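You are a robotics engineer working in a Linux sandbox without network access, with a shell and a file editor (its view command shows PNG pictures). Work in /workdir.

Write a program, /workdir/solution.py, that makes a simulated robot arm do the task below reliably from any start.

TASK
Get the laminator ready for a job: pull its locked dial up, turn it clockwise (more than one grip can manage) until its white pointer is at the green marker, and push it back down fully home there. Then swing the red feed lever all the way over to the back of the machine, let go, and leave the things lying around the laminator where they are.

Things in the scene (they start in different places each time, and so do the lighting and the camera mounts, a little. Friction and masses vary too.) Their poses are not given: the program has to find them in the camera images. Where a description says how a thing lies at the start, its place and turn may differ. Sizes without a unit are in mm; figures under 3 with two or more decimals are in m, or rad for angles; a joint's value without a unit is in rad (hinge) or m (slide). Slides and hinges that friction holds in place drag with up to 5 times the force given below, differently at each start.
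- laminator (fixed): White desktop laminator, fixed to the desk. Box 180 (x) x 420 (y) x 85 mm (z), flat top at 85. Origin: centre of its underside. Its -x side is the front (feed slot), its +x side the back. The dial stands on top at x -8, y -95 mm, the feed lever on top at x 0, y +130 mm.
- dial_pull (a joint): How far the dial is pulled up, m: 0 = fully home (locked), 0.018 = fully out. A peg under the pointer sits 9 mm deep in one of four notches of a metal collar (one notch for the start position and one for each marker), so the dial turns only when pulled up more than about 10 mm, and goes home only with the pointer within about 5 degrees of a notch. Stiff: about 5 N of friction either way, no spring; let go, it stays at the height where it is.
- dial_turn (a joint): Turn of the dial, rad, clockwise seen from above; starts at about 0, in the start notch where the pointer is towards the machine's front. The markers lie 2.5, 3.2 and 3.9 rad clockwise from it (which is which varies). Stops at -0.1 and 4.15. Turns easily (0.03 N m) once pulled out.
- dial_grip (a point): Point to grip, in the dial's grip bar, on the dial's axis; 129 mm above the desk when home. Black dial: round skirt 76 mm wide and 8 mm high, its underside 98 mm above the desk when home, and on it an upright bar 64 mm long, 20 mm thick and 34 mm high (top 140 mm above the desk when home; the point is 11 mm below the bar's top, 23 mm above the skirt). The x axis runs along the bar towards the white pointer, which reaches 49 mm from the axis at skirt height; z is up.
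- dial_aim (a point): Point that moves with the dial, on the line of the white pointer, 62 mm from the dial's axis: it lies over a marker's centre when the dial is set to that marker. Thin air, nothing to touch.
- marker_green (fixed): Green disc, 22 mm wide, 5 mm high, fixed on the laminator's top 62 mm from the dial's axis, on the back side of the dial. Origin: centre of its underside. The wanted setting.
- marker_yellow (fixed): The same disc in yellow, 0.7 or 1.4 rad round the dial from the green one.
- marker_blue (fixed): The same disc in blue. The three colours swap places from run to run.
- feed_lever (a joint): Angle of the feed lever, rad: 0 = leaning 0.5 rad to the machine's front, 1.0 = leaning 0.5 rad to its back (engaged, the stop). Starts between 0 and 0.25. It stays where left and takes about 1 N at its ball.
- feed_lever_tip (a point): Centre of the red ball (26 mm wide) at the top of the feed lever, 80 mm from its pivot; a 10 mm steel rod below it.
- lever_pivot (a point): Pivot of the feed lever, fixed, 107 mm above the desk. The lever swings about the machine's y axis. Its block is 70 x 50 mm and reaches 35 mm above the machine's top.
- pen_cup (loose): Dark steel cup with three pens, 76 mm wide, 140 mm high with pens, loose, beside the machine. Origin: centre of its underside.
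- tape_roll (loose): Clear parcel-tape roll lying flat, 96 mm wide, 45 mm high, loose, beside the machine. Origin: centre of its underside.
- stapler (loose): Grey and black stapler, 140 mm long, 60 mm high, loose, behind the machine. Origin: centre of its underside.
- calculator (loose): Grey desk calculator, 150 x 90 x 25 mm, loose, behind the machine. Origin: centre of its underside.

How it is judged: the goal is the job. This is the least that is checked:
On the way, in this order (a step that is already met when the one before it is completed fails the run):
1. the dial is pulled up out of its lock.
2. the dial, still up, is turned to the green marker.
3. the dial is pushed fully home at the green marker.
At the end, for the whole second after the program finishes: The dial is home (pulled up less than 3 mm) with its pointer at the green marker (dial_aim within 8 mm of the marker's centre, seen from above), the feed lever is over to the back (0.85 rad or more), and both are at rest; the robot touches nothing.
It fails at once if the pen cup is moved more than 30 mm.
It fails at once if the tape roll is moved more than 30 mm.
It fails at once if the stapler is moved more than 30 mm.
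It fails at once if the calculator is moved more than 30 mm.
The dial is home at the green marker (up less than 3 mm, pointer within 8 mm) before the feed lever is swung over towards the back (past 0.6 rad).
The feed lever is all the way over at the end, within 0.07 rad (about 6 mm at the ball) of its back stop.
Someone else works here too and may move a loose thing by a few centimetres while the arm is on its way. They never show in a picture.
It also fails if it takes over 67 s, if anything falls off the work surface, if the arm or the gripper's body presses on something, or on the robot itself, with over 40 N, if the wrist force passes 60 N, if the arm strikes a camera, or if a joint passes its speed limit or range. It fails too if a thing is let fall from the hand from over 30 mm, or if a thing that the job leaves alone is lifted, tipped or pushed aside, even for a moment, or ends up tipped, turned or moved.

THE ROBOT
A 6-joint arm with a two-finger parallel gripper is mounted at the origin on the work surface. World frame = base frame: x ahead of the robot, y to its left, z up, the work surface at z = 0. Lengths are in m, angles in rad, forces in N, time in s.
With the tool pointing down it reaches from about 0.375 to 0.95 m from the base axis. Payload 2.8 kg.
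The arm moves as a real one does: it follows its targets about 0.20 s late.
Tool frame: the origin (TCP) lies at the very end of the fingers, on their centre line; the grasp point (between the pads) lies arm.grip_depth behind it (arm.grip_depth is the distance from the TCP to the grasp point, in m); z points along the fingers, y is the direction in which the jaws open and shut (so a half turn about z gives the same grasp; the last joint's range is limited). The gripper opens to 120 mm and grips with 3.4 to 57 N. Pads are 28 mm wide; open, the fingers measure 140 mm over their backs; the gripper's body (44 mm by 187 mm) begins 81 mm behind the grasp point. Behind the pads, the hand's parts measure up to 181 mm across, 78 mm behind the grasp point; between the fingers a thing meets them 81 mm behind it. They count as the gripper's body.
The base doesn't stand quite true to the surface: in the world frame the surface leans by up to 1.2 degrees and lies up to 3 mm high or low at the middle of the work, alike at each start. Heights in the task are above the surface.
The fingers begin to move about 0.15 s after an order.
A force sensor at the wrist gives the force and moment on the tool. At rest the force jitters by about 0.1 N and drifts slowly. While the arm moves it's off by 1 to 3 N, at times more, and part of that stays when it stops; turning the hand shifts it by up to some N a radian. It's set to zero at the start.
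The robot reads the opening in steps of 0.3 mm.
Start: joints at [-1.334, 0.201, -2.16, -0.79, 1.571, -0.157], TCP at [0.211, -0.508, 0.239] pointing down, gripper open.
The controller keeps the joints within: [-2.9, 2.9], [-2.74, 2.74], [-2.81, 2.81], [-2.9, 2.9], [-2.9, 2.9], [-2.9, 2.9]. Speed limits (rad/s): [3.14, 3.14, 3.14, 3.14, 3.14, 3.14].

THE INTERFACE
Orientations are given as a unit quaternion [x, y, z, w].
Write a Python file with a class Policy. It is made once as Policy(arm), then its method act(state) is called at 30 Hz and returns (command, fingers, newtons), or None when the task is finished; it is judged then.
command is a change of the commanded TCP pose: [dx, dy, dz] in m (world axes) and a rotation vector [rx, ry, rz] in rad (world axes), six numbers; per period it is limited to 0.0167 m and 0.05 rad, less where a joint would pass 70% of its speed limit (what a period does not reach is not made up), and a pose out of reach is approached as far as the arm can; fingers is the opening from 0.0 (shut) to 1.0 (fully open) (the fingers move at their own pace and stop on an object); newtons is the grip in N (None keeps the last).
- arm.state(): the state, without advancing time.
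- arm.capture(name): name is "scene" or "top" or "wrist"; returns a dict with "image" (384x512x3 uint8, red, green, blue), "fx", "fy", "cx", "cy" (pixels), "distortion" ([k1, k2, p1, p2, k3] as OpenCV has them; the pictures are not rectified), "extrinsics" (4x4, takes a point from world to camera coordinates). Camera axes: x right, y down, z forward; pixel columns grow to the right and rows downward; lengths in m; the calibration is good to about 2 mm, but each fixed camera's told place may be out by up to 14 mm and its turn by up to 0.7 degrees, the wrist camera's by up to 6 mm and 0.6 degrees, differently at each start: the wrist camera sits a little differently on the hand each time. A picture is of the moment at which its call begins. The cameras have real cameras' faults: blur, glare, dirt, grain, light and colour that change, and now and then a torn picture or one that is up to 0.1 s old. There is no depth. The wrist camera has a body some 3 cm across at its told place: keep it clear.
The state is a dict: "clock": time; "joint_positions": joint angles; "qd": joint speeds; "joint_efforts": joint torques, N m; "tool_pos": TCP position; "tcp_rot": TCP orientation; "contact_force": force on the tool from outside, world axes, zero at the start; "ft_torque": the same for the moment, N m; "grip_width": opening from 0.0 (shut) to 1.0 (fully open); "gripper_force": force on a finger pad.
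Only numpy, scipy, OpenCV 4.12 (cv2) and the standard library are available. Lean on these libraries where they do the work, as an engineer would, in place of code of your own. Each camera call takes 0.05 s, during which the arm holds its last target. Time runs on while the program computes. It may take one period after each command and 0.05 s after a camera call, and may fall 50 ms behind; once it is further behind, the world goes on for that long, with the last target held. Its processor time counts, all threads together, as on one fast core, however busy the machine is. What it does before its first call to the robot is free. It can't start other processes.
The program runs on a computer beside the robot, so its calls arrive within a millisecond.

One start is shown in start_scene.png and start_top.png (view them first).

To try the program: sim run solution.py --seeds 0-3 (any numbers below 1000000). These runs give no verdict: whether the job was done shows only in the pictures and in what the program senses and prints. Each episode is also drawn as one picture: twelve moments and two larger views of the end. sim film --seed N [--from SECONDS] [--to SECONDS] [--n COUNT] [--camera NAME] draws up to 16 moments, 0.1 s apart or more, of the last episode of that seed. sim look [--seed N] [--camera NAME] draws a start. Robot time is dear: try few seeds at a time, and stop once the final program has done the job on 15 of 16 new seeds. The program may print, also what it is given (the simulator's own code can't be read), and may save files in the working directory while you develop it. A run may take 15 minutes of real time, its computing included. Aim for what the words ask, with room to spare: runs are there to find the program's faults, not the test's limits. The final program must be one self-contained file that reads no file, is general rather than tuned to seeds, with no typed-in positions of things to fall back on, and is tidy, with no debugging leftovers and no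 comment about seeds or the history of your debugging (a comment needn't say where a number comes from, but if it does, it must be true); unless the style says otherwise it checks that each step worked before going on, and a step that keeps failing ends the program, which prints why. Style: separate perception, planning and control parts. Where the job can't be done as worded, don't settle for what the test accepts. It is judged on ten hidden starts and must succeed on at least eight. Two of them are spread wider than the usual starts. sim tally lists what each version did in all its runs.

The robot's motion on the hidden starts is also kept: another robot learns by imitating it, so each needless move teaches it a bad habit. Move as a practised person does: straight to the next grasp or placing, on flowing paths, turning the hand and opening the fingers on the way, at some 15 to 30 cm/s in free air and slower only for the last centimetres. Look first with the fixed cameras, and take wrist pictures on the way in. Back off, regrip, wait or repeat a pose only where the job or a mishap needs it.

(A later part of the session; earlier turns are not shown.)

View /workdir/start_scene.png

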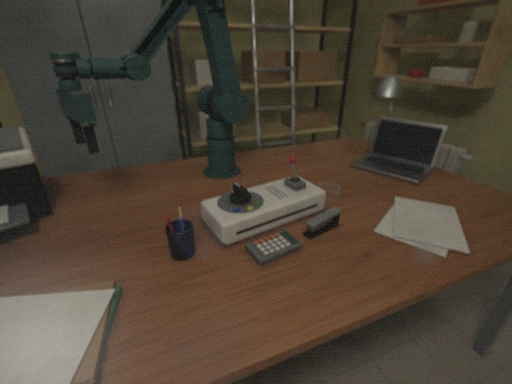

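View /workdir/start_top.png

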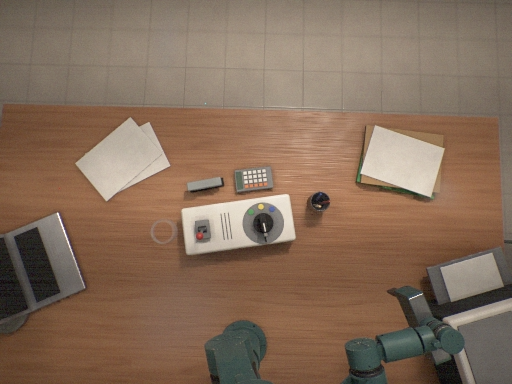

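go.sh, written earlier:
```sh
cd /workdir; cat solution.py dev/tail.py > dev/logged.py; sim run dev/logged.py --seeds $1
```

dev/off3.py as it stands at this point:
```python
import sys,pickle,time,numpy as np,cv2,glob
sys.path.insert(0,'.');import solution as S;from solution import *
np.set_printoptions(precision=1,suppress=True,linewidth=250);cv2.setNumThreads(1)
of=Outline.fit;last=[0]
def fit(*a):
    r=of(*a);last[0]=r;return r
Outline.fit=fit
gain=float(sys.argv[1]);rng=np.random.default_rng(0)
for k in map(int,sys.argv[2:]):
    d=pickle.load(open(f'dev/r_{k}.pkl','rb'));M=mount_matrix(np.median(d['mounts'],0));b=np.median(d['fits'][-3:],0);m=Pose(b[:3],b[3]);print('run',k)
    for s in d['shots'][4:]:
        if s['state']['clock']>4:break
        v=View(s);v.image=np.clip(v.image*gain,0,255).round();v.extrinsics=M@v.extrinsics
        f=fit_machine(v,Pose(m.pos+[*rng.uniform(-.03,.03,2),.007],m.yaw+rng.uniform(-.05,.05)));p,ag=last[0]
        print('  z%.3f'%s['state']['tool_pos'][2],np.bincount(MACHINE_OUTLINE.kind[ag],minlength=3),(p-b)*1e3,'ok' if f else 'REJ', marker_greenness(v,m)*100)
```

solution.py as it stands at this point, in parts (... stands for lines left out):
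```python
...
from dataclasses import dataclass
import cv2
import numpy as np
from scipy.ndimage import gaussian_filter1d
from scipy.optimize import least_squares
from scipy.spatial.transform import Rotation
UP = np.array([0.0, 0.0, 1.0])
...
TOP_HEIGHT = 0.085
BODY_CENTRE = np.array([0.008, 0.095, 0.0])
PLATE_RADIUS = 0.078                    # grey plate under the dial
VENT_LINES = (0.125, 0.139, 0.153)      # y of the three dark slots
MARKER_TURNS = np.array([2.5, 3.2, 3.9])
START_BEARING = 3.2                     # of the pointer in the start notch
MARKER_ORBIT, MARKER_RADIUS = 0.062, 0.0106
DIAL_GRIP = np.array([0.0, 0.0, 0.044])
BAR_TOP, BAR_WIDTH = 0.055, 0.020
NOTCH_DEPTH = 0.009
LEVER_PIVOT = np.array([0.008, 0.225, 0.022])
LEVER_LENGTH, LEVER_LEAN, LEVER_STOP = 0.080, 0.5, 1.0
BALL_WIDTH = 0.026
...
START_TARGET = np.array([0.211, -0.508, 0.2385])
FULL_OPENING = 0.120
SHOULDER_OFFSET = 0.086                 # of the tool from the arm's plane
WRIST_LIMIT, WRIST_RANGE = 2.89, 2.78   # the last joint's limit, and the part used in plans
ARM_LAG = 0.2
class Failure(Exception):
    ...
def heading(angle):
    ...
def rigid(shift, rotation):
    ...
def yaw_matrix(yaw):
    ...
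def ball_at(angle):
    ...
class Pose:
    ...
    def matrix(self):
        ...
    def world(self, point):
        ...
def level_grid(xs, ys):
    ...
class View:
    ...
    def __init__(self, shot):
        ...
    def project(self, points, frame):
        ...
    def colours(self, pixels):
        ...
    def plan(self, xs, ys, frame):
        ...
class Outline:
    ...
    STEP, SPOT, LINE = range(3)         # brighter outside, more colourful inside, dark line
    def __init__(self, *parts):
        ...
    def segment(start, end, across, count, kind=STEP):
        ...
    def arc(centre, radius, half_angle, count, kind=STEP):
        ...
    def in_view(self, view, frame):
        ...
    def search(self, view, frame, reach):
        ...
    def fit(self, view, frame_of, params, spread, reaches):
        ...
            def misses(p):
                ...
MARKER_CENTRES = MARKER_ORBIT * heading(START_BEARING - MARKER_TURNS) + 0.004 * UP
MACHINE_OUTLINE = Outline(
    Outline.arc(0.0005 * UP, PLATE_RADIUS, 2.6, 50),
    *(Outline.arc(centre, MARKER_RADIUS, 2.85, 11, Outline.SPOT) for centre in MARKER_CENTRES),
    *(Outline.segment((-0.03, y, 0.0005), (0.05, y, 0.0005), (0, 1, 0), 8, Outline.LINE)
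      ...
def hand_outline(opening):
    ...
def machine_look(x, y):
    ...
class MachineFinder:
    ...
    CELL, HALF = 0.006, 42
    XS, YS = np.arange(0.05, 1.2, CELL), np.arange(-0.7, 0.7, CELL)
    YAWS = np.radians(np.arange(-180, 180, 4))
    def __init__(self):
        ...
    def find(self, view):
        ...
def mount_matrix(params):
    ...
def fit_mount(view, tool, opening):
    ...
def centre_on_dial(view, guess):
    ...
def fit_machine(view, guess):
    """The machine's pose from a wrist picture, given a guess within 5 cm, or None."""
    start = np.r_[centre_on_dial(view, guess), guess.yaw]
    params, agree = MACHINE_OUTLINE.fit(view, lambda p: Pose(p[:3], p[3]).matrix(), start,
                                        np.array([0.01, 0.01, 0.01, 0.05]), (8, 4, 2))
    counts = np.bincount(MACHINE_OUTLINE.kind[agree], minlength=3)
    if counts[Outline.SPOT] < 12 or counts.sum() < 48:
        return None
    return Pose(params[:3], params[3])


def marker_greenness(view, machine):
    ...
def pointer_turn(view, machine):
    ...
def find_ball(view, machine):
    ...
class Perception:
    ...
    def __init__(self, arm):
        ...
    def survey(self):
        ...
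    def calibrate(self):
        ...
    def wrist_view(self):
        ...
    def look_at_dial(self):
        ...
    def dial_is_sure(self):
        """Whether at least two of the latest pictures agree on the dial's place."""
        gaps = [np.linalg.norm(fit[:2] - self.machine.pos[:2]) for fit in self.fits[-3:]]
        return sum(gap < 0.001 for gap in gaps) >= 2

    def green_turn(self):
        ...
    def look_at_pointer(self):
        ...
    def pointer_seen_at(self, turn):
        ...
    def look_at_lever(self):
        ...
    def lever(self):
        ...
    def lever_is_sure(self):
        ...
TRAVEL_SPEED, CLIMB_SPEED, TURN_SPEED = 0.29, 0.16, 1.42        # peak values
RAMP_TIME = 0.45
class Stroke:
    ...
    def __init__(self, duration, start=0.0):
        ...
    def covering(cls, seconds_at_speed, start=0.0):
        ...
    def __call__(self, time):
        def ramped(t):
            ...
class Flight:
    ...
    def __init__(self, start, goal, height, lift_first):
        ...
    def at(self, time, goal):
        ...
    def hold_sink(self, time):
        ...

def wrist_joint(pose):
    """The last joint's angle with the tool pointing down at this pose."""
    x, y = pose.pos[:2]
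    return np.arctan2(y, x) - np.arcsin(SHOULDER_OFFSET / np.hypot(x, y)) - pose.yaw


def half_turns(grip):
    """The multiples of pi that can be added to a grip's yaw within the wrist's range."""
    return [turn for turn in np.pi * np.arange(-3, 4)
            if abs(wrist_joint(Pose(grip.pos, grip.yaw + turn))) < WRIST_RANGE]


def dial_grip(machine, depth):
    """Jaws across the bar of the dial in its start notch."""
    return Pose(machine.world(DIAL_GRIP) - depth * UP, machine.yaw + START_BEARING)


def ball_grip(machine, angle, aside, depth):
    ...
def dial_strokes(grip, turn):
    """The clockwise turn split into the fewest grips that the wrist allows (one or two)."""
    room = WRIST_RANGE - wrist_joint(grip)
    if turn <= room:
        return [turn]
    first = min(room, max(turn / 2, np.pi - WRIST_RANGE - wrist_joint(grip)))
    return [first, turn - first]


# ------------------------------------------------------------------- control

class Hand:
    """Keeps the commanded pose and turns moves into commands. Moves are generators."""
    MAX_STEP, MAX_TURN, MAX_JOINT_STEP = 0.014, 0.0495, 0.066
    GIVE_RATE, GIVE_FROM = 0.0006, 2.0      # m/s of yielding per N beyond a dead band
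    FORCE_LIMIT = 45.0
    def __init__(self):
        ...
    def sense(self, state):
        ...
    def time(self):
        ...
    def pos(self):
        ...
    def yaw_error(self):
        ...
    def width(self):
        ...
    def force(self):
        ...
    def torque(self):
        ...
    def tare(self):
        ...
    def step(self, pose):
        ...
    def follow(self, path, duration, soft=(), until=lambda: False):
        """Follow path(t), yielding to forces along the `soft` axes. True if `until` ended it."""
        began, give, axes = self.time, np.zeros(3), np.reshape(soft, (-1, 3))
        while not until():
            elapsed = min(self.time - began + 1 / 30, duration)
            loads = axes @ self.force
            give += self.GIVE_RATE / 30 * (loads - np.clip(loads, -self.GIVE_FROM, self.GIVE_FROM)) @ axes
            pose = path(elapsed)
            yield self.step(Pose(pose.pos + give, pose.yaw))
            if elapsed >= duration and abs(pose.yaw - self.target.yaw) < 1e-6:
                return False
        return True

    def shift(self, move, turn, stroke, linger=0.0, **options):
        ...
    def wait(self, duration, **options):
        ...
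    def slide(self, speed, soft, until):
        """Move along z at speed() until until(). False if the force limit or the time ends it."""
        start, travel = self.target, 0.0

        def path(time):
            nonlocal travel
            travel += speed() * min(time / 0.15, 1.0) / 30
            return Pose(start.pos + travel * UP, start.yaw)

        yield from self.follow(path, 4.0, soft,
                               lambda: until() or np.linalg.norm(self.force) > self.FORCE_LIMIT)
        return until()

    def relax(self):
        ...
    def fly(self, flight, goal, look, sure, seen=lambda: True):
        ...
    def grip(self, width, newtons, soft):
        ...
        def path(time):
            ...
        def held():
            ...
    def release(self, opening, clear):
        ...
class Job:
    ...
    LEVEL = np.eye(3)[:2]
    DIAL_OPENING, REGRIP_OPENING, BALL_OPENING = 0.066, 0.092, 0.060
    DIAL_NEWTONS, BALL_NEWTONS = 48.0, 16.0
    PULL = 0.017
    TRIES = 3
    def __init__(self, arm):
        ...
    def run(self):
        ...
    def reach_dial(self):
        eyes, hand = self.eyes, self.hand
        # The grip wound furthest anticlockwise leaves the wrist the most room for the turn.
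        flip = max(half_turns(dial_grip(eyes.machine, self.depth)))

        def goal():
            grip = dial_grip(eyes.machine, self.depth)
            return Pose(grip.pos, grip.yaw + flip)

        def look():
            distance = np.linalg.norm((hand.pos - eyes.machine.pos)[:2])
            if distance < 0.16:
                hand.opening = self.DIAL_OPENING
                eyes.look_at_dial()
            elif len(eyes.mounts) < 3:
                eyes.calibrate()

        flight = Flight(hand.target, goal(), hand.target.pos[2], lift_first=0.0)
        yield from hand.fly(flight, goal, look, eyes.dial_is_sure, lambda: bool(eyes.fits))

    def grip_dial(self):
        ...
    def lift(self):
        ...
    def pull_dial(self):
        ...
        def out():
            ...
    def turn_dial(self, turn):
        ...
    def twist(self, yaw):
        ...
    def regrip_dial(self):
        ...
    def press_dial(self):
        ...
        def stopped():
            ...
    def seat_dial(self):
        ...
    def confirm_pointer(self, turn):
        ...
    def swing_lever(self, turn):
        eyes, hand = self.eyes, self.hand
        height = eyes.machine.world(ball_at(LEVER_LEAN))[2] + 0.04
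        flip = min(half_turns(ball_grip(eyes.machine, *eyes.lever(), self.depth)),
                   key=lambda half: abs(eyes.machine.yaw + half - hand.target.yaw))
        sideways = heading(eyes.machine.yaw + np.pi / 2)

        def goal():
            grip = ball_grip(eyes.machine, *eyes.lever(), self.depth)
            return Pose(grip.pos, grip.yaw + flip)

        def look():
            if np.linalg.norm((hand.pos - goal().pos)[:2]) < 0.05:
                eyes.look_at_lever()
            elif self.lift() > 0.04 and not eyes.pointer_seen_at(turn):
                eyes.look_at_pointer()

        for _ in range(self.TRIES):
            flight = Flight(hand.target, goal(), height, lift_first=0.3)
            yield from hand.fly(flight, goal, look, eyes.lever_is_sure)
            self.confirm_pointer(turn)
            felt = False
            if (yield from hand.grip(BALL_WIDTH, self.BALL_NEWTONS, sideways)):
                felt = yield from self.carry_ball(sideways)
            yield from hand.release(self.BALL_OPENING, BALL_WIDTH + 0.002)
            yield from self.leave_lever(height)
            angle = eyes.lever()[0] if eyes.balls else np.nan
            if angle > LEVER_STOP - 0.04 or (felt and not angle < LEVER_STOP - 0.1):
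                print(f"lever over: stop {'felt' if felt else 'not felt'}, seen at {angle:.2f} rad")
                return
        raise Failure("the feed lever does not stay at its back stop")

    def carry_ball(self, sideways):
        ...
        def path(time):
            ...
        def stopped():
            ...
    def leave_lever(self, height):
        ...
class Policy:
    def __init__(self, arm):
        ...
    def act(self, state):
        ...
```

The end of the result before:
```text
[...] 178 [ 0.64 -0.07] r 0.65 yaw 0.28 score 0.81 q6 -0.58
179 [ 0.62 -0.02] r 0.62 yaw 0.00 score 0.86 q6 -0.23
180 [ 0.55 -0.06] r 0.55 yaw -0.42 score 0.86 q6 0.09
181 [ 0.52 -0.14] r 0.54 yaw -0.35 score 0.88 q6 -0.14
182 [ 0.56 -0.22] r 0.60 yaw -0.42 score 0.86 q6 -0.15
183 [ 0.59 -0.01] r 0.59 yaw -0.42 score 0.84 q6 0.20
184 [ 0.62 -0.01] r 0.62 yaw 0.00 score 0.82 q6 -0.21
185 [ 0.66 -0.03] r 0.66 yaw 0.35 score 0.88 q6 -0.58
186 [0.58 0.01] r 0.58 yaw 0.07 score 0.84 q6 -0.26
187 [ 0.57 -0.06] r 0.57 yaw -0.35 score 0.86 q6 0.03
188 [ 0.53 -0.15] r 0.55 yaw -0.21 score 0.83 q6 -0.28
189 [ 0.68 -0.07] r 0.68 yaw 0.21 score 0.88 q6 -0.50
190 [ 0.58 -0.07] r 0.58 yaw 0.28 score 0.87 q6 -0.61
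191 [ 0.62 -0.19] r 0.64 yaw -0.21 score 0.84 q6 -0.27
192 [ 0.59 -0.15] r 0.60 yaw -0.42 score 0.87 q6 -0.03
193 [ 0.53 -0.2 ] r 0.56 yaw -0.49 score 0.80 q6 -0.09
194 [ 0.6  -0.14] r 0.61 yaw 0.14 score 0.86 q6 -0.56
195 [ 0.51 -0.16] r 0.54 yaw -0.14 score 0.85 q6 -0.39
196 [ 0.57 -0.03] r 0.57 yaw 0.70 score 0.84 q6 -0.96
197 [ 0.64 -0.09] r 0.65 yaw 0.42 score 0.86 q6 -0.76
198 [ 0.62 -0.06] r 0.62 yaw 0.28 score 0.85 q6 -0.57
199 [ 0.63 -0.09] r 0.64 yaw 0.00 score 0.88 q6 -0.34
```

```bash
cd /workdir; python3 - <<'E'
s=open('solution.py').read()
def rep(a,b):
    global s
    assert s.count(a)==1,a
    s=s.replace(a,b)
def between(a,b,new):
    global s
    i=s.index(a);j=s.index(b,i);s=s[:i]+new+s[j:]
between("def half_turns","def dial_grip",'''def half_turn(grip, wrist):
    """The multiple of pi to add to a grip's yaw that puts the last joint in range, nearest `wrist`."""
    turns = np.pi * np.arange(-3, 4)
    joints = wrist_joint(grip) - turns
    return turns[np.where(np.abs(joints) < WRIST_RANGE, np.abs(joints - wrist), np.inf).argmin()]


''')
between("        # The grip wound furthest","\n        def goal","        # From the middle of the wrist's range, two grips reach any marker.\n        flip = half_turn(dial_grip(eyes.machine, self.depth), 0.0)\n")
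between("        flip = min(half_turns","        sideways =","        flip = half_turn(ball_grip(eyes.machine, *eyes.lever(), self.depth), wrist_joint(hand.target))\n")
rep('''counts[Outline.SPOT] < 12 or counts.sum() < 48:''','''counts[Outline.SPOT] < 14 or counts.sum() < 38:''')
rep("gap < 0.001 for","gap < 0.0015 for")
rep('''            loads = axes @ self.force
''','''            if np.linalg.norm(self.force) > self.FORCE_LIMIT:
                raise Failure("the force on the wrist is too high")
            loads = axes @ self.force
''')
rep("FORCE_LIMIT = 45.0","FORCE_LIMIT, SLIDE_FORCE = 54.0, 45.0")
rep("lambda: until() or np.linalg.norm(self.force) > self.FORCE_LIMIT","lambda: until() or np.linalg.norm(self.force) > self.SLIDE_FORCE")
open('solution.py','w').write(s)
E
bash dev/go.sh 120,124,135,144 
```

```text
seed 120: ran (16.25 s)
  peaks (forces smoothed over 0.04 s; joint_speed as a share of its limit): {'wrist_N': 32.81, 'joint_speed': 0.45}
  printed:
    dial home, -0.2 mm from its first height
    pointer seen at 2.47 rad, green marker at 2.5 rad
    lever over: stop felt, seen at 0.98 rad
    log 9 mounts 3 fits 6 Pose(pos=array([ 0.4714, -0.1831,  0.0779]), yaw=np.float64(-0.14522246285858123)) drag 13.2 [ 0.2896 -0.0124 -0.1776]
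seed 124: ran (21.58 s)
  peaks (forces smoothed over 0.04 s; joint_speed as a share of its limit): {'wrist_N': 26.57, 'joint_speed': 0.45}
  printed:
    dial home, -1.2 mm from its first height
    pointer seen at 3.89 rad, green marker at 3.9 rad
    lever over: stop felt, seen at 0.98 rad
    log 12 mounts 3 fits 6 Pose(pos=array([0.6481, 0.0144, 0.0776]), yaw=np.float64(0.41753735261529434)) drag 13.2 [-0.2474 -0.0122  0.2061]
seed 135: ran (15.95 s)
  peaks (forces smoothed over 0.04 s; joint_speed as a share of its limit): {'wrist_N': 23.43, 'joint_speed': 0.45}
  printed:
    dial home, -0.2 mm from its first height
    pointer seen at 2.48 rad, green marker at 2.5 rad
    lever over: stop felt, seen at 0.97 rad
    log 10 mounts 3 fits 6 Pose(pos=array([ 0.644 , -0.0187,  0.078 ]), yaw=np.float64(0.7520922285003179)) drag 8.1 [ 0.2267 -0.0744 -0.38  ]
seed 144: ran (15.68 s)
  peaks (forces smoothed over 0.04 s; joint_speed as a share of its limit): {'wrist_N': 27.33, 'joint_speed': 0.45}
  printed:
    dial home, -0.2 mm from its first height
    pointer seen at 2.48 rad, green marker at 2.5 rad
    lever over: stop felt, seen at 0.96 rad
    log 11 mounts 3 fits 6 Pose(pos=array([ 0.468 , -0.2432,  0.0792]), yaw=np.float64(-0.7709092859788689)) drag 12.5 [ 0.1781 -0.1081 -0.3978]
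seed 120 drawn, picture: /workdir/pics/film_19_120.png
seed 124 drawn, picture: /workdir/pics/film_19_124.png
seed 135 drawn, picture: /workdir/pics/film_19_135.png
seed 144 drawn, picture: /workdir/pics/film_19_144.png
4 run
```

View /workdir/pics/film_19_135.png

```bash
cd /workdir; python3 - <<'E'
import pickle,numpy as np
for k in (10,12):
    L=pickle.load(open(f'dev/r_{k}.pkl','rb'))['log']
    t=np.array([l['st']['clock'] for l in L]);p=np.array([l['st']['tool_pos'] for l in L]);q=np.array([l['st']['qd'][5] for l in L])
    T=np.arange(0,t[-1],.2);P=np.c_[[np.interp(T,t,p[:,i]) for i in range(3)]].T
    v=np.linalg.norm(np.diff(P,axis=0),axis=1)/.2*100
    print(' '.join('%.0f/%.1f'%(a,np.interp(x+.1,t,q)) for a,x in zip(v,T)));print('max q6',max(l['st']['joint_positions'][5] for l in L),'max dt',np.diff(t).max().round(3),np.sort(np.diff(t))[-5:].round(3))
E
sed -n '/^# -* planning/,$p' solution.py; awk 'length>104' solution.py
```

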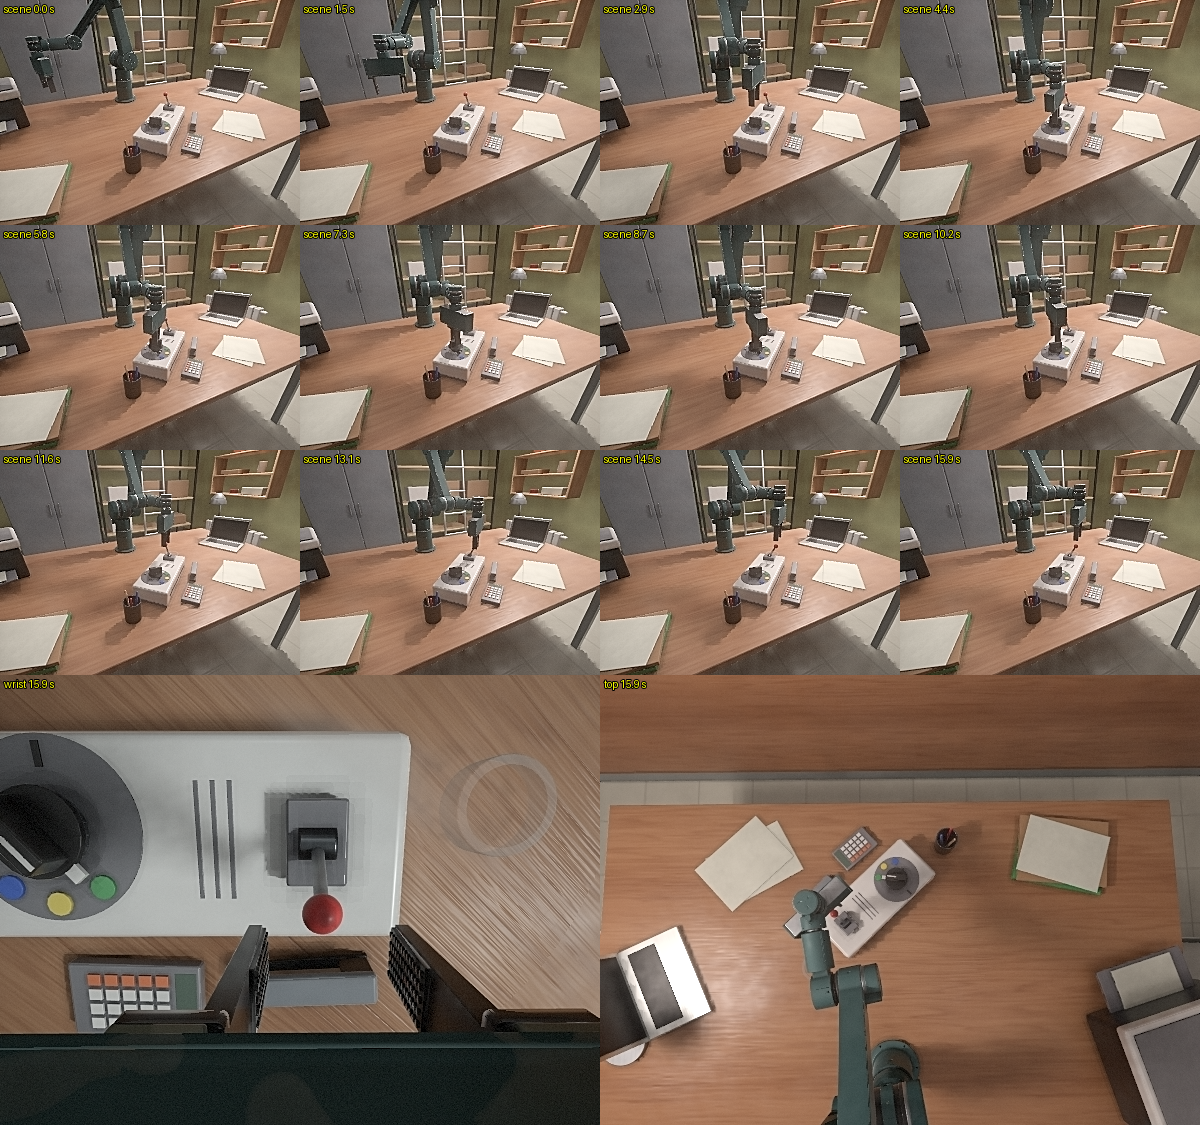

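```text
0/-0.0 1/0.0 13/-0.2 24/-0.3 32/-0.4 29/-0.4 29/-0.3 29/-0.3 29/-0.3 29/-0.4 29/-0.4 29/-0.4 26/-0.3 20/-0.2 12/-0.0 13/0.0 15/-0.0 14/-0.0 7/-0.0 1/-0.0 0/0.0 0/-0.0 0/0.0 3/-0.0 2/0.0 2/0.0 1/-0.0 0/0.0 0/0.3 0/1.1 0/1.4 0/1.4 0/1.4 0/1.4 0/1.4 0/1.4 0/1.4 0/1.0 0/0.3 0/0.0 2/0.0 2/0.0 2/0.0 2/0.0 1/-0.0 0/-0.0 0/0.0 2/0.0 0/-0.0 7/-0.0 17/0.2 23/0.7 29/1.1 32/1.3 24/1.1 9/0.4 10/0.1 9/0.0 5/0.0 1/0.0 0/-0.0 0/0.0 6/0.1 11/0.1 11/0.1 5/0.0 1/0.0 2/-0.0 1/0.0 5/-0.0 15/-0.0 9/-0.0 2/0.0
max q6 2.5644254580002244 max dt 0.083 [0.083 0.083 0.083 0.083 0.083]
0/0.0 1/0.0 13/-0.1 24/-0.2 32/-0.2 29/-0.1 29/-0.1 29/-0.1 29/-0.1 29/-0.1 29/-0.2 29/-0.2 25/-0.2 25/-0.2 15/-0.1 11/-0.0 15/-0.0 14/-0.0 13/0.0 5/-0.0 1/0.0 0/-0.3 0/-0.0 1/-0.0 2/-0.0 2/0.0 2/-0.0 1/0.0 1/-0.0 0/0.1 0/0.8 0/1.3 0/1.4 0/1.4 0/1.4 0/1.4 0/1.2 0/0.5 1/0.1 1/-0.0 0/-0.7 0/-1.3 0/-1.4 0/-1.4 0/-1.4 0/-1.4 0/-1.4 0/-1.4 0/-1.4 0/-1.4 0/-1.4 0/-0.8 1/-0.2 0/-0.0 0/-0.0 0/0.0 0/0.7 0/1.3 0/1.4 0/1.4 0/1.4 0/1.4 0/1.3 0/0.6 0/0.1 1/0.0 1/0.0 1/0.0 1/0.0 1/-0.0 1/-0.0 1/-0.0 0/-0.0 0/0.0 0/-0.0 0/0.0 1/-0.0 0/0.0 7/0.0 15/-0.1 23/-0.3 31/-0.5 32/-0.5 24/-0.3 10/-0.1 12/-0.0 8/0.0 3/-0.0 0/0.0 0/-0.0 1/0.0 7/0.0 10/0.0 8/0.0 3/0.0 1/0.1 1/-0.0 1/-0.0 13/0.0 12/0.0 4/-0.0
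max q6 1.3596846990308809 max dt 0.083 [0.083 0.083 0.083 0.083 0.083]
# ------------------------------------------------------------------ planning

TRAVEL_SPEED, CLIMB_SPEED, TURN_SPEED = 0.29, 0.16, 1.42        # peak values
RAMP_TIME = 0.45


class Stroke:
    """Progress from 0 to 1 at a steady speed, with smooth ramps at both ends."""

    def __init__(self, duration, start=0.0):
        self.start, self.duration, self.end = start, duration, start + duration
        self.ramp = min(RAMP_TIME, duration / 2)

    @classmethod
    def covering(cls, seconds_at_speed, start=0.0):
        return cls(max(seconds_at_speed, 0.1) + RAMP_TIME, start)

    def __call__(self, time):
        def ramped(t):
            phase = np.clip(t / self.ramp, 0, 1)
            return self.ramp * (phase - np.sin(np.pi * phase) / np.pi) / 2 + max(t - self.ramp, 0)

        cruise = self.duration - self.ramp
        return (ramped(time - self.start) - ramped(time - self.start - cruise)) / cruise


class Flight:
    """One flowing path up, across and down onto a goal that may still be refined."""

    def __init__(self, start, goal, height, lift_first):
        self.start, self.height = start, height
        self.rise = Stroke.covering(abs(height - start.pos[2]) / CLIMB_SPEED)
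        self.cross = Stroke.covering(max(np.linalg.norm((goal.pos - start.pos)[:2]) / TRAVEL_SPEED,
                                         abs(goal.yaw - start.yaw) / TURN_SPEED), lift_first)
        self.sink = Stroke(0.6 + (height - goal.pos[2]) / CLIMB_SPEED, self.cross.end - 0.4)

    def at(self, time, goal):
        pos = self.start.pos + self.cross(time) * (goal.pos - self.start.pos)
        pos[2] = (self.start.pos[2] + self.rise(time) * (self.height - self.start.pos[2])
                  + self.sink(time) * (goal.pos[2] - self.height))
        return Pose(pos, self.start.yaw + self.cross(time) * (goal.yaw - self.start.yaw))

    def hold_sink(self, time):
        self.sink = Stroke(self.sink.duration, max(self.sink.start, time))


def wrist_joint(pose):
    """The last joint's angle with the tool pointing down at this pose."""
    x, y = pose.pos[:2]
    return np.arctan2(y, x) - np.arcsin(SHOULDER_OFFSET / np.hypot(x, y)) - pose.yaw


def half_turn(grip, wrist):
    """The multiple of pi to add to a grip's yaw that puts the last joint in range, nearest `wrist`."""
    turns = np.pi * np.arange(-3, 4)
    joints = wrist_joint(grip) - turns
    return turns[np.where(np.abs(joints) < WRIST_RANGE, np.abs(joints - wrist), np.inf).argmin()]


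def dial_grip(machine, depth):
    """Jaws across the bar of the dial in its start notch."""
    return Pose(machine.world(DIAL_GRIP) - depth * UP, machine.yaw + START_BEARING)


def ball_grip(machine, angle, aside, depth):
    """Jaws along the lever's axle, so that the ball can turn between the pads."""
    return Pose(machine.world(ball_at(angle) + [0, aside, 0]) - depth * UP, machine.yaw)


def dial_strokes(grip, turn):
    """The clockwise turn split into the fewest grips that the wrist allows (one or two)."""
    room = WRIST_RANGE - wrist_joint(grip)
    if turn <= room:
        return [turn]
    first = min(room, max(turn / 2, np.pi - WRIST_RANGE - wrist_joint(grip)))
    return [first, turn - first]


# ------------------------------------------------------------------- control

class Hand:
    """Keeps the commanded pose and turns moves into commands. Moves are generators."""
    MAX_STEP, MAX_TURN, MAX_JOINT_STEP = 0.014, 0.0495, 0.066
    GIVE_RATE, GIVE_FROM = 0.0006, 2.0      # m/s of yielding per N beyond a dead band
    FORCE_LIMIT, SLIDE_FORCE = 54.0, 45.0

    def __init__(self):
        self.state = self.target = None
        self.opening, self.newtons = FULL_OPENING, 20.0
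        self.force_zero, self.torque_zero = np.zeros(3), 0.0

    def sense(self, state):
        self.state = state
        if self.target is None:
            joints = state["joint_positions"]
            self.target = Pose(START_TARGET.copy(), joints[0] - joints[5])

    @property
    def time(self):
        return self.state["clock"]

    @property
    def pos(self):
        return np.asarray(self.state["tool_pos"])

    @property
    def yaw_error(self):
        x_axis = Rotation.from_quat(self.state["tcp_rot"]).apply([1.0, 0.0, 0.0])
        local = x_axis @ yaw_matrix(self.target.yaw)
        return np.arctan2(local[1], local[0])

    @property
    def width(self):
        return self.state["grip_width"] * FULL_OPENING

    @property
    def force(self):
        return self.state["contact_force"] - self.force_zero

    @property
    def torque(self):
        return self.state["ft_torque"][2] - self.torque_zero

    def tare(self):
        self.force_zero = np.array(self.state["contact_force"])
        self.torque_zero = self.state["ft_torque"][2]

    def step(self, pose):
        """The command towards a pose, small enough for the controller to do all of it."""
        if abs(wrist_joint(pose)) > WRIST_LIMIT:
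            raise Failure("the move would pass the wrist's limit")
        move, turn = pose.pos - self.target.pos, pose.yaw - self.target.yaw
        excess = max(1.0, np.linalg.norm(move) / self.MAX_STEP, abs(turn) / self.MAX_TURN,
                     abs(wrist_joint(pose) - wrist_joint(self.target)) / self.MAX_JOINT_STEP)
        self.target = Pose(self.target.pos + move / excess, self.target.yaw + turn / excess)
        return np.r_[move, 0.0, 0.0, turn] / excess, self.opening / FULL_OPENING, self.newtons

    def follow(self, path, duration, soft=(), until=lambda: False):
        """Follow path(t), yielding to forces along the `soft` axes. True if `until` ended it."""
        began, give, axes = self.time, np.zeros(3), np.reshape(soft, (-1, 3))
        while not until():
            elapsed = min(self.time - began + 1 / 30, duration)
            if np.linalg.norm(self.force) > self.FORCE_LIMIT:
                raise Failure("the force on the wrist is too high")
            loads = axes @ self.force
            give += self.GIVE_RATE / 30 * (loads - np.clip(loads, -self.GIVE_FROM, self.GIVE_FROM)) @ axes
            pose = path(elapsed)
            yield self.step(Pose(pose.pos + give, pose.yaw))
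            if elapsed >= duration and abs(pose.yaw - self.target.yaw) < 1e-6:
                return False
        return True

    def shift(self, move, turn, stroke, linger=0.0, **options):
        """Move and turn from the present target, then linger while the arm catches up."""
        start = self.target
        return (yield from self.follow(
            lambda t: Pose(start.pos + stroke(t) * move, start.yaw + stroke(t) * turn),
            stroke.end + linger, **options))

    def wait(self, duration, **options):
        start = self.target
        return (yield from self.follow(lambda t: start, duration, **options))

    def slide(self, speed, soft, until):
        """Move along z at speed() until until(). False if the force limit or the time ends it."""
        start, travel = self.target, 0.0

        def path(time):
            nonlocal travel
            travel += speed() * min(time / 0.15, 1.0) / 30
            return Pose(start.pos + travel * UP, start.yaw)

        yield from self.follow(path, 4.0, soft,
                               lambda: until() or np.linalg.norm(self.force) > self.SLIDE_FORCE)
        return until()

    def relax(self):
        """Take the strain out of the springy arm by aiming at where it is."""
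        yield from self.shift(self.pos - self.target.pos, self.yaw_error, Stroke(0.1),
                              linger=ARM_LAG)

    def fly(self, flight, goal, look, sure, seen=lambda: True):
        """Follow a flight while look() refines goal(); sink once seen(), end there once sure()."""
        began, last_look, aim = self.time, -np.inf, goal()
        self.tare()
        while True:
            time = self.time - began + 1 / 30
            gap = np.linalg.norm(goal().pos - self.pos)
            there = time > flight.sink.end and gap < 0.008 and abs(self.yaw_error) < 0.02
            if there and sure():
                return
            if not seen():
                flight.hold_sink(time)
            if time > flight.cross.end + 6.0:
                raise Failure("the hand does not reach its grip" if sure()
                              else "the wrist camera does not show the thing to grip")
            if np.linalg.norm(self.force) > 20.0:
                raise Failure("the hand met something on its way")
            latest = goal()
            aim = Pose(aim.pos + 0.2 * (latest.pos - aim.pos), aim.yaw + 0.2 * (latest.yaw - aim.yaw))
            yield self.step(flight.at(time, aim))
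            if self.time - last_look > 0.2 and (time < flight.sink.end - 0.25 or not sure()):
                last_look = self.time
                look()

    def grip(self, width, newtons, soft):
        """Close on a thing of this width, centring on it. True if it is held."""
        self.tare()
        start, opening, self.newtons = self.target, self.opening, newtons
        closing = Stroke(0.35)

        def path(time):
            self.opening = opening + closing(time) * (width - 0.012 - opening)
            return start

        def held():
            return abs(self.width - width) < 0.003 and self.state["gripper_force"] > 0.7 * newtons

        return (yield from self.follow(path, 1.5, soft=soft, until=held))

    def release(self, opening, clear):
        """Open the fingers, and go on as soon as they are `clear` wide."""
        self.opening = opening
        if not (yield from self.wait(1.5, until=lambda: self.width > clear)):
            raise Failure("the fingers do not open")


class Job:
    """The steps of the task, each checked before the next."""
    LEVEL = np.eye(3)[:2]
    DIAL_OPENING, REGRIP_OPENING, BALL_OPENING = 0.066, 0.092, 0.060
    DIAL_NEWTONS, BALL_NEWTONS = 48.0, 16.0
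    PULL = 0.017
    TRIES = 3

    def __init__(self, arm):
        self.depth = arm.grip_depth
        self.eyes, self.hand = Perception(arm), Hand()
        self.home = None                # the tool's position on the locked dial
        self.drag = 0.0                 # force that it takes to slide the dial

    def run(self):
        self.eyes.survey()
        yield self.hand.step(self.hand.target)
        yield from self.reach_dial()
        turn = self.eyes.green_turn()
        yield from self.grip_dial()
        self.home = self.hand.pos
        yield from self.pull_dial()
        yield from self.turn_dial(turn)
        yield from self.seat_dial()
        yield from self.swing_lever(turn)

    def reach_dial(self):
        eyes, hand = self.eyes, self.hand
        # From the middle of the wrist's range, two grips reach any marker.
        flip = half_turn(dial_grip(eyes.machine, self.depth), 0.0)

        def goal():
            grip = dial_grip(eyes.machine, self.depth)
            return Pose(grip.pos, grip.yaw + flip)

        def look():
            distance = np.linalg.norm((hand.pos - eyes.machine.pos)[:2])
            if distance < 0.16:
                hand.opening = self.DIAL_OPENING
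                eyes.look_at_dial()
            elif len(eyes.mounts) < 3:
                eyes.calibrate()

        flight = Flight(hand.target, goal(), hand.target.pos[2], lift_first=0.0)
        yield from hand.fly(flight, goal, look, eyes.dial_is_sure, lambda: bool(eyes.fits))

    def grip_dial(self):
        hand = self.hand
        for _ in range(self.TRIES):
            if (yield from hand.grip(BAR_WIDTH, self.DIAL_NEWTONS, self.LEVEL)):
                return
            yield from hand.release(self.DIAL_OPENING, 0.05)
        raise Failure("the fingers do not close on the dial's bar")

    def lift(self):
        """How far the hand has raised the dial."""
        return self.hand.pos[2] - self.home[2]

    def pull_dial(self):
        hand, pulls = self.hand, []

        def out():
            pulls.append(-hand.force[2])
            return self.lift() > self.PULL - 0.0015

        if not (yield from hand.slide(lambda: np.clip(3 * (self.PULL - self.lift()), 0.008, 0.025),
                                      self.LEVEL, out)):
            raise Failure("the dial does not come up out of its lock")
        self.drag = np.median(pulls[-8:])

    def turn_dial(self, turn):
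        hand = self.hand
        for index, stroke in enumerate(dial_strokes(hand.target, turn)):
            if index:
                yield from self.regrip_dial()
            yield from self.twist(hand.target.yaw - stroke)

    def twist(self, yaw):
        """Turn the raised dial to a yaw of the hand; if the peg catches, pull it further."""
        hand = self.hand
        for _ in range(self.TRIES):
            start, turn = hand.target, yaw - hand.target.yaw
            stroke, ease = Stroke.covering(abs(turn) / TURN_SPEED), Stroke(0.4)
            strain = start.pos - (self.home + self.PULL * UP)
            caught = yield from hand.follow(
                lambda t: Pose(start.pos - ease(t) * strain, start.yaw + stroke(t) * turn),
                stroke.end, self.LEVEL, lambda: abs(hand.torque) > 0.7)
            if not caught:
                return
            yield from hand.relax()
            self.home = self.home + 0.004 * UP      # the pads have slipped up the bar
            yield from self.pull_dial()
        raise Failure("the dial does not turn")

    def regrip_dial(self):
        """Let go of the raised dial, turn the open hand half a turn back round it, grip again."""
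        hand = self.hand
        yield from hand.release(self.REGRIP_OPENING, BAR_WIDTH + 0.002)
        to_axis = self.home + self.PULL * UP - hand.target.pos
        yield from hand.shift(to_axis, np.pi, Stroke.covering(np.pi / TURN_SPEED))
        yield from self.grip_dial()

    def press_dial(self):
        """Push the held dial down until it is felt to stop. True if that is at home."""
        hand = self.hand

        def stopped():
            return hand.force[2] > self.drag + (4.0 if self.lift() < 0.001 else 10.0)

        yield from hand.slide(lambda: -np.clip(3 * self.lift(), 0.007, 0.020), self.LEVEL, stopped)
        home = hand.force[2] > self.drag and self.lift() < NOTCH_DEPTH / 2
        yield from hand.relax()
        return home

    def seat_dial(self):
        """Push the dial home, feeling for the notch to either side if the peg lands beside it."""
        hand, yaw = self.hand, self.hand.target.yaw
        for offset in (0.0, -0.08, 0.08):
            if offset:
                yield from self.pull_dial()
                yield from self.twist(yaw + offset)
            if (yield from self.press_dial()):
                print(f"dial home, {1000 * self.lift():+.1f} mm from its first height")
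                yield from hand.release(self.BALL_OPENING, BAR_WIDTH + 0.002)
                return
        raise Failure("the dial does not go home at the green marker")

    def confirm_pointer(self, turn):
        """The notch has fixed the dial's angle; the pictures tell whether it is the green one."""
        if self.eyes.pointer_seen_at(turn):
            print(f"pointer seen at {self.eyes.turns[-1]:.2f} rad, green marker at {turn} rad")
        elif len(self.eyes.turns) > 1:
            raise Failure("the pointer is not at the green marker")
        else:
            print("pointer not readable; going by the hand's turn and the notch")

    def swing_lever(self, turn):
        eyes, hand = self.eyes, self.hand
        height = eyes.machine.world(ball_at(LEVER_LEAN))[2] + 0.04
        flip = half_turn(ball_grip(eyes.machine, *eyes.lever(), self.depth), wrist_joint(hand.target))
        sideways = heading(eyes.machine.yaw + np.pi / 2)

        def goal():
            grip = ball_grip(eyes.machine, *eyes.lever(), self.depth)
            return Pose(grip.pos, grip.yaw + flip)

        def look():
            if np.linalg.norm((hand.pos - goal().pos)[:2]) < 0.05:
                eyes.look_at_lever()
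            elif self.lift() > 0.04 and not eyes.pointer_seen_at(turn):
                eyes.look_at_pointer()

        for _ in range(self.TRIES):
            flight = Flight(hand.target, goal(), height, lift_first=0.3)
            yield from hand.fly(flight, goal, look, eyes.lever_is_sure)
            self.confirm_pointer(turn)
            felt = False
            if (yield from hand.grip(BALL_WIDTH, self.BALL_NEWTONS, sideways)):
                felt = yield from self.carry_ball(sideways)
            yield from hand.release(self.BALL_OPENING, BALL_WIDTH + 0.002)
            yield from self.leave_lever(height)
            angle = eyes.lever()[0] if eyes.balls else np.nan
            if angle > LEVER_STOP - 0.04 or (felt and not angle < LEVER_STOP - 0.1):
                print(f"lever over: stop {'felt' if felt else 'not felt'}, seen at {angle:.2f} rad")
                return
        raise Failure("the feed lever does not stay at its back stop")

    def carry_ball(self, sideways):
        """Take the held ball along its arc and against the stop. True if the stop is felt."""
        hand, machine, start = self.hand, self.eyes.machine, self.hand.target
        first, began = self.eyes.lever()[0], hand.time
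        fast, creep = Stroke(1.0), 0.12
        forward = yaw_matrix(machine.yaw) @ [np.cos(LEVER_LEAN), 0.0, -np.sin(LEVER_LEAN)]

        def path(time):
            angle = first + (LEVER_STOP - first) * fast(time) + creep * max(time - 0.8, 0.0)
            return Pose(start.pos + machine.world(ball_at(angle)) - machine.world(ball_at(first)),
                        start.yaw)

        def stopped():
            push = -hand.force @ forward
            return push > 30.0 or (push > 10.0 and hand.time > began + fast.end + 0.1)

        return (yield from hand.follow(path, 2.0, soft=[sideways, UP], until=stopped))

    def leave_lever(self, height):
        """Rise clear of the ball, looking at it on the way."""
        eyes, hand = self.eyes, self.hand
        eyes.balls.clear()
        rise = hand.shift((height - hand.target.pos[2]) * UP, 0.0, Stroke(0.75), linger=ARM_LAG + 0.1)
        for tick, command in enumerate(rise):
            yield command
            if tick % 6 == 0 and len(eyes.balls) < 3:
                eyes.look_at_lever()


class Policy:
    def __init__(self, arm):
        cv2.setNumThreads(1)
        self.job = Job(arm)
        self.commands = self.job.run()

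    def act(self, state):
        self.job.hand.sense(state)
        try:
            return next(self.commands, None)
        except Failure as failure:
            print(f"stopped at {state['clock']:.1f} s: {failure}")
            return None
            give += self.GIVE_RATE / 30 * (loads - np.clip(loads, -self.GIVE_FROM, self.GIVE_FROM)) @ axes
```

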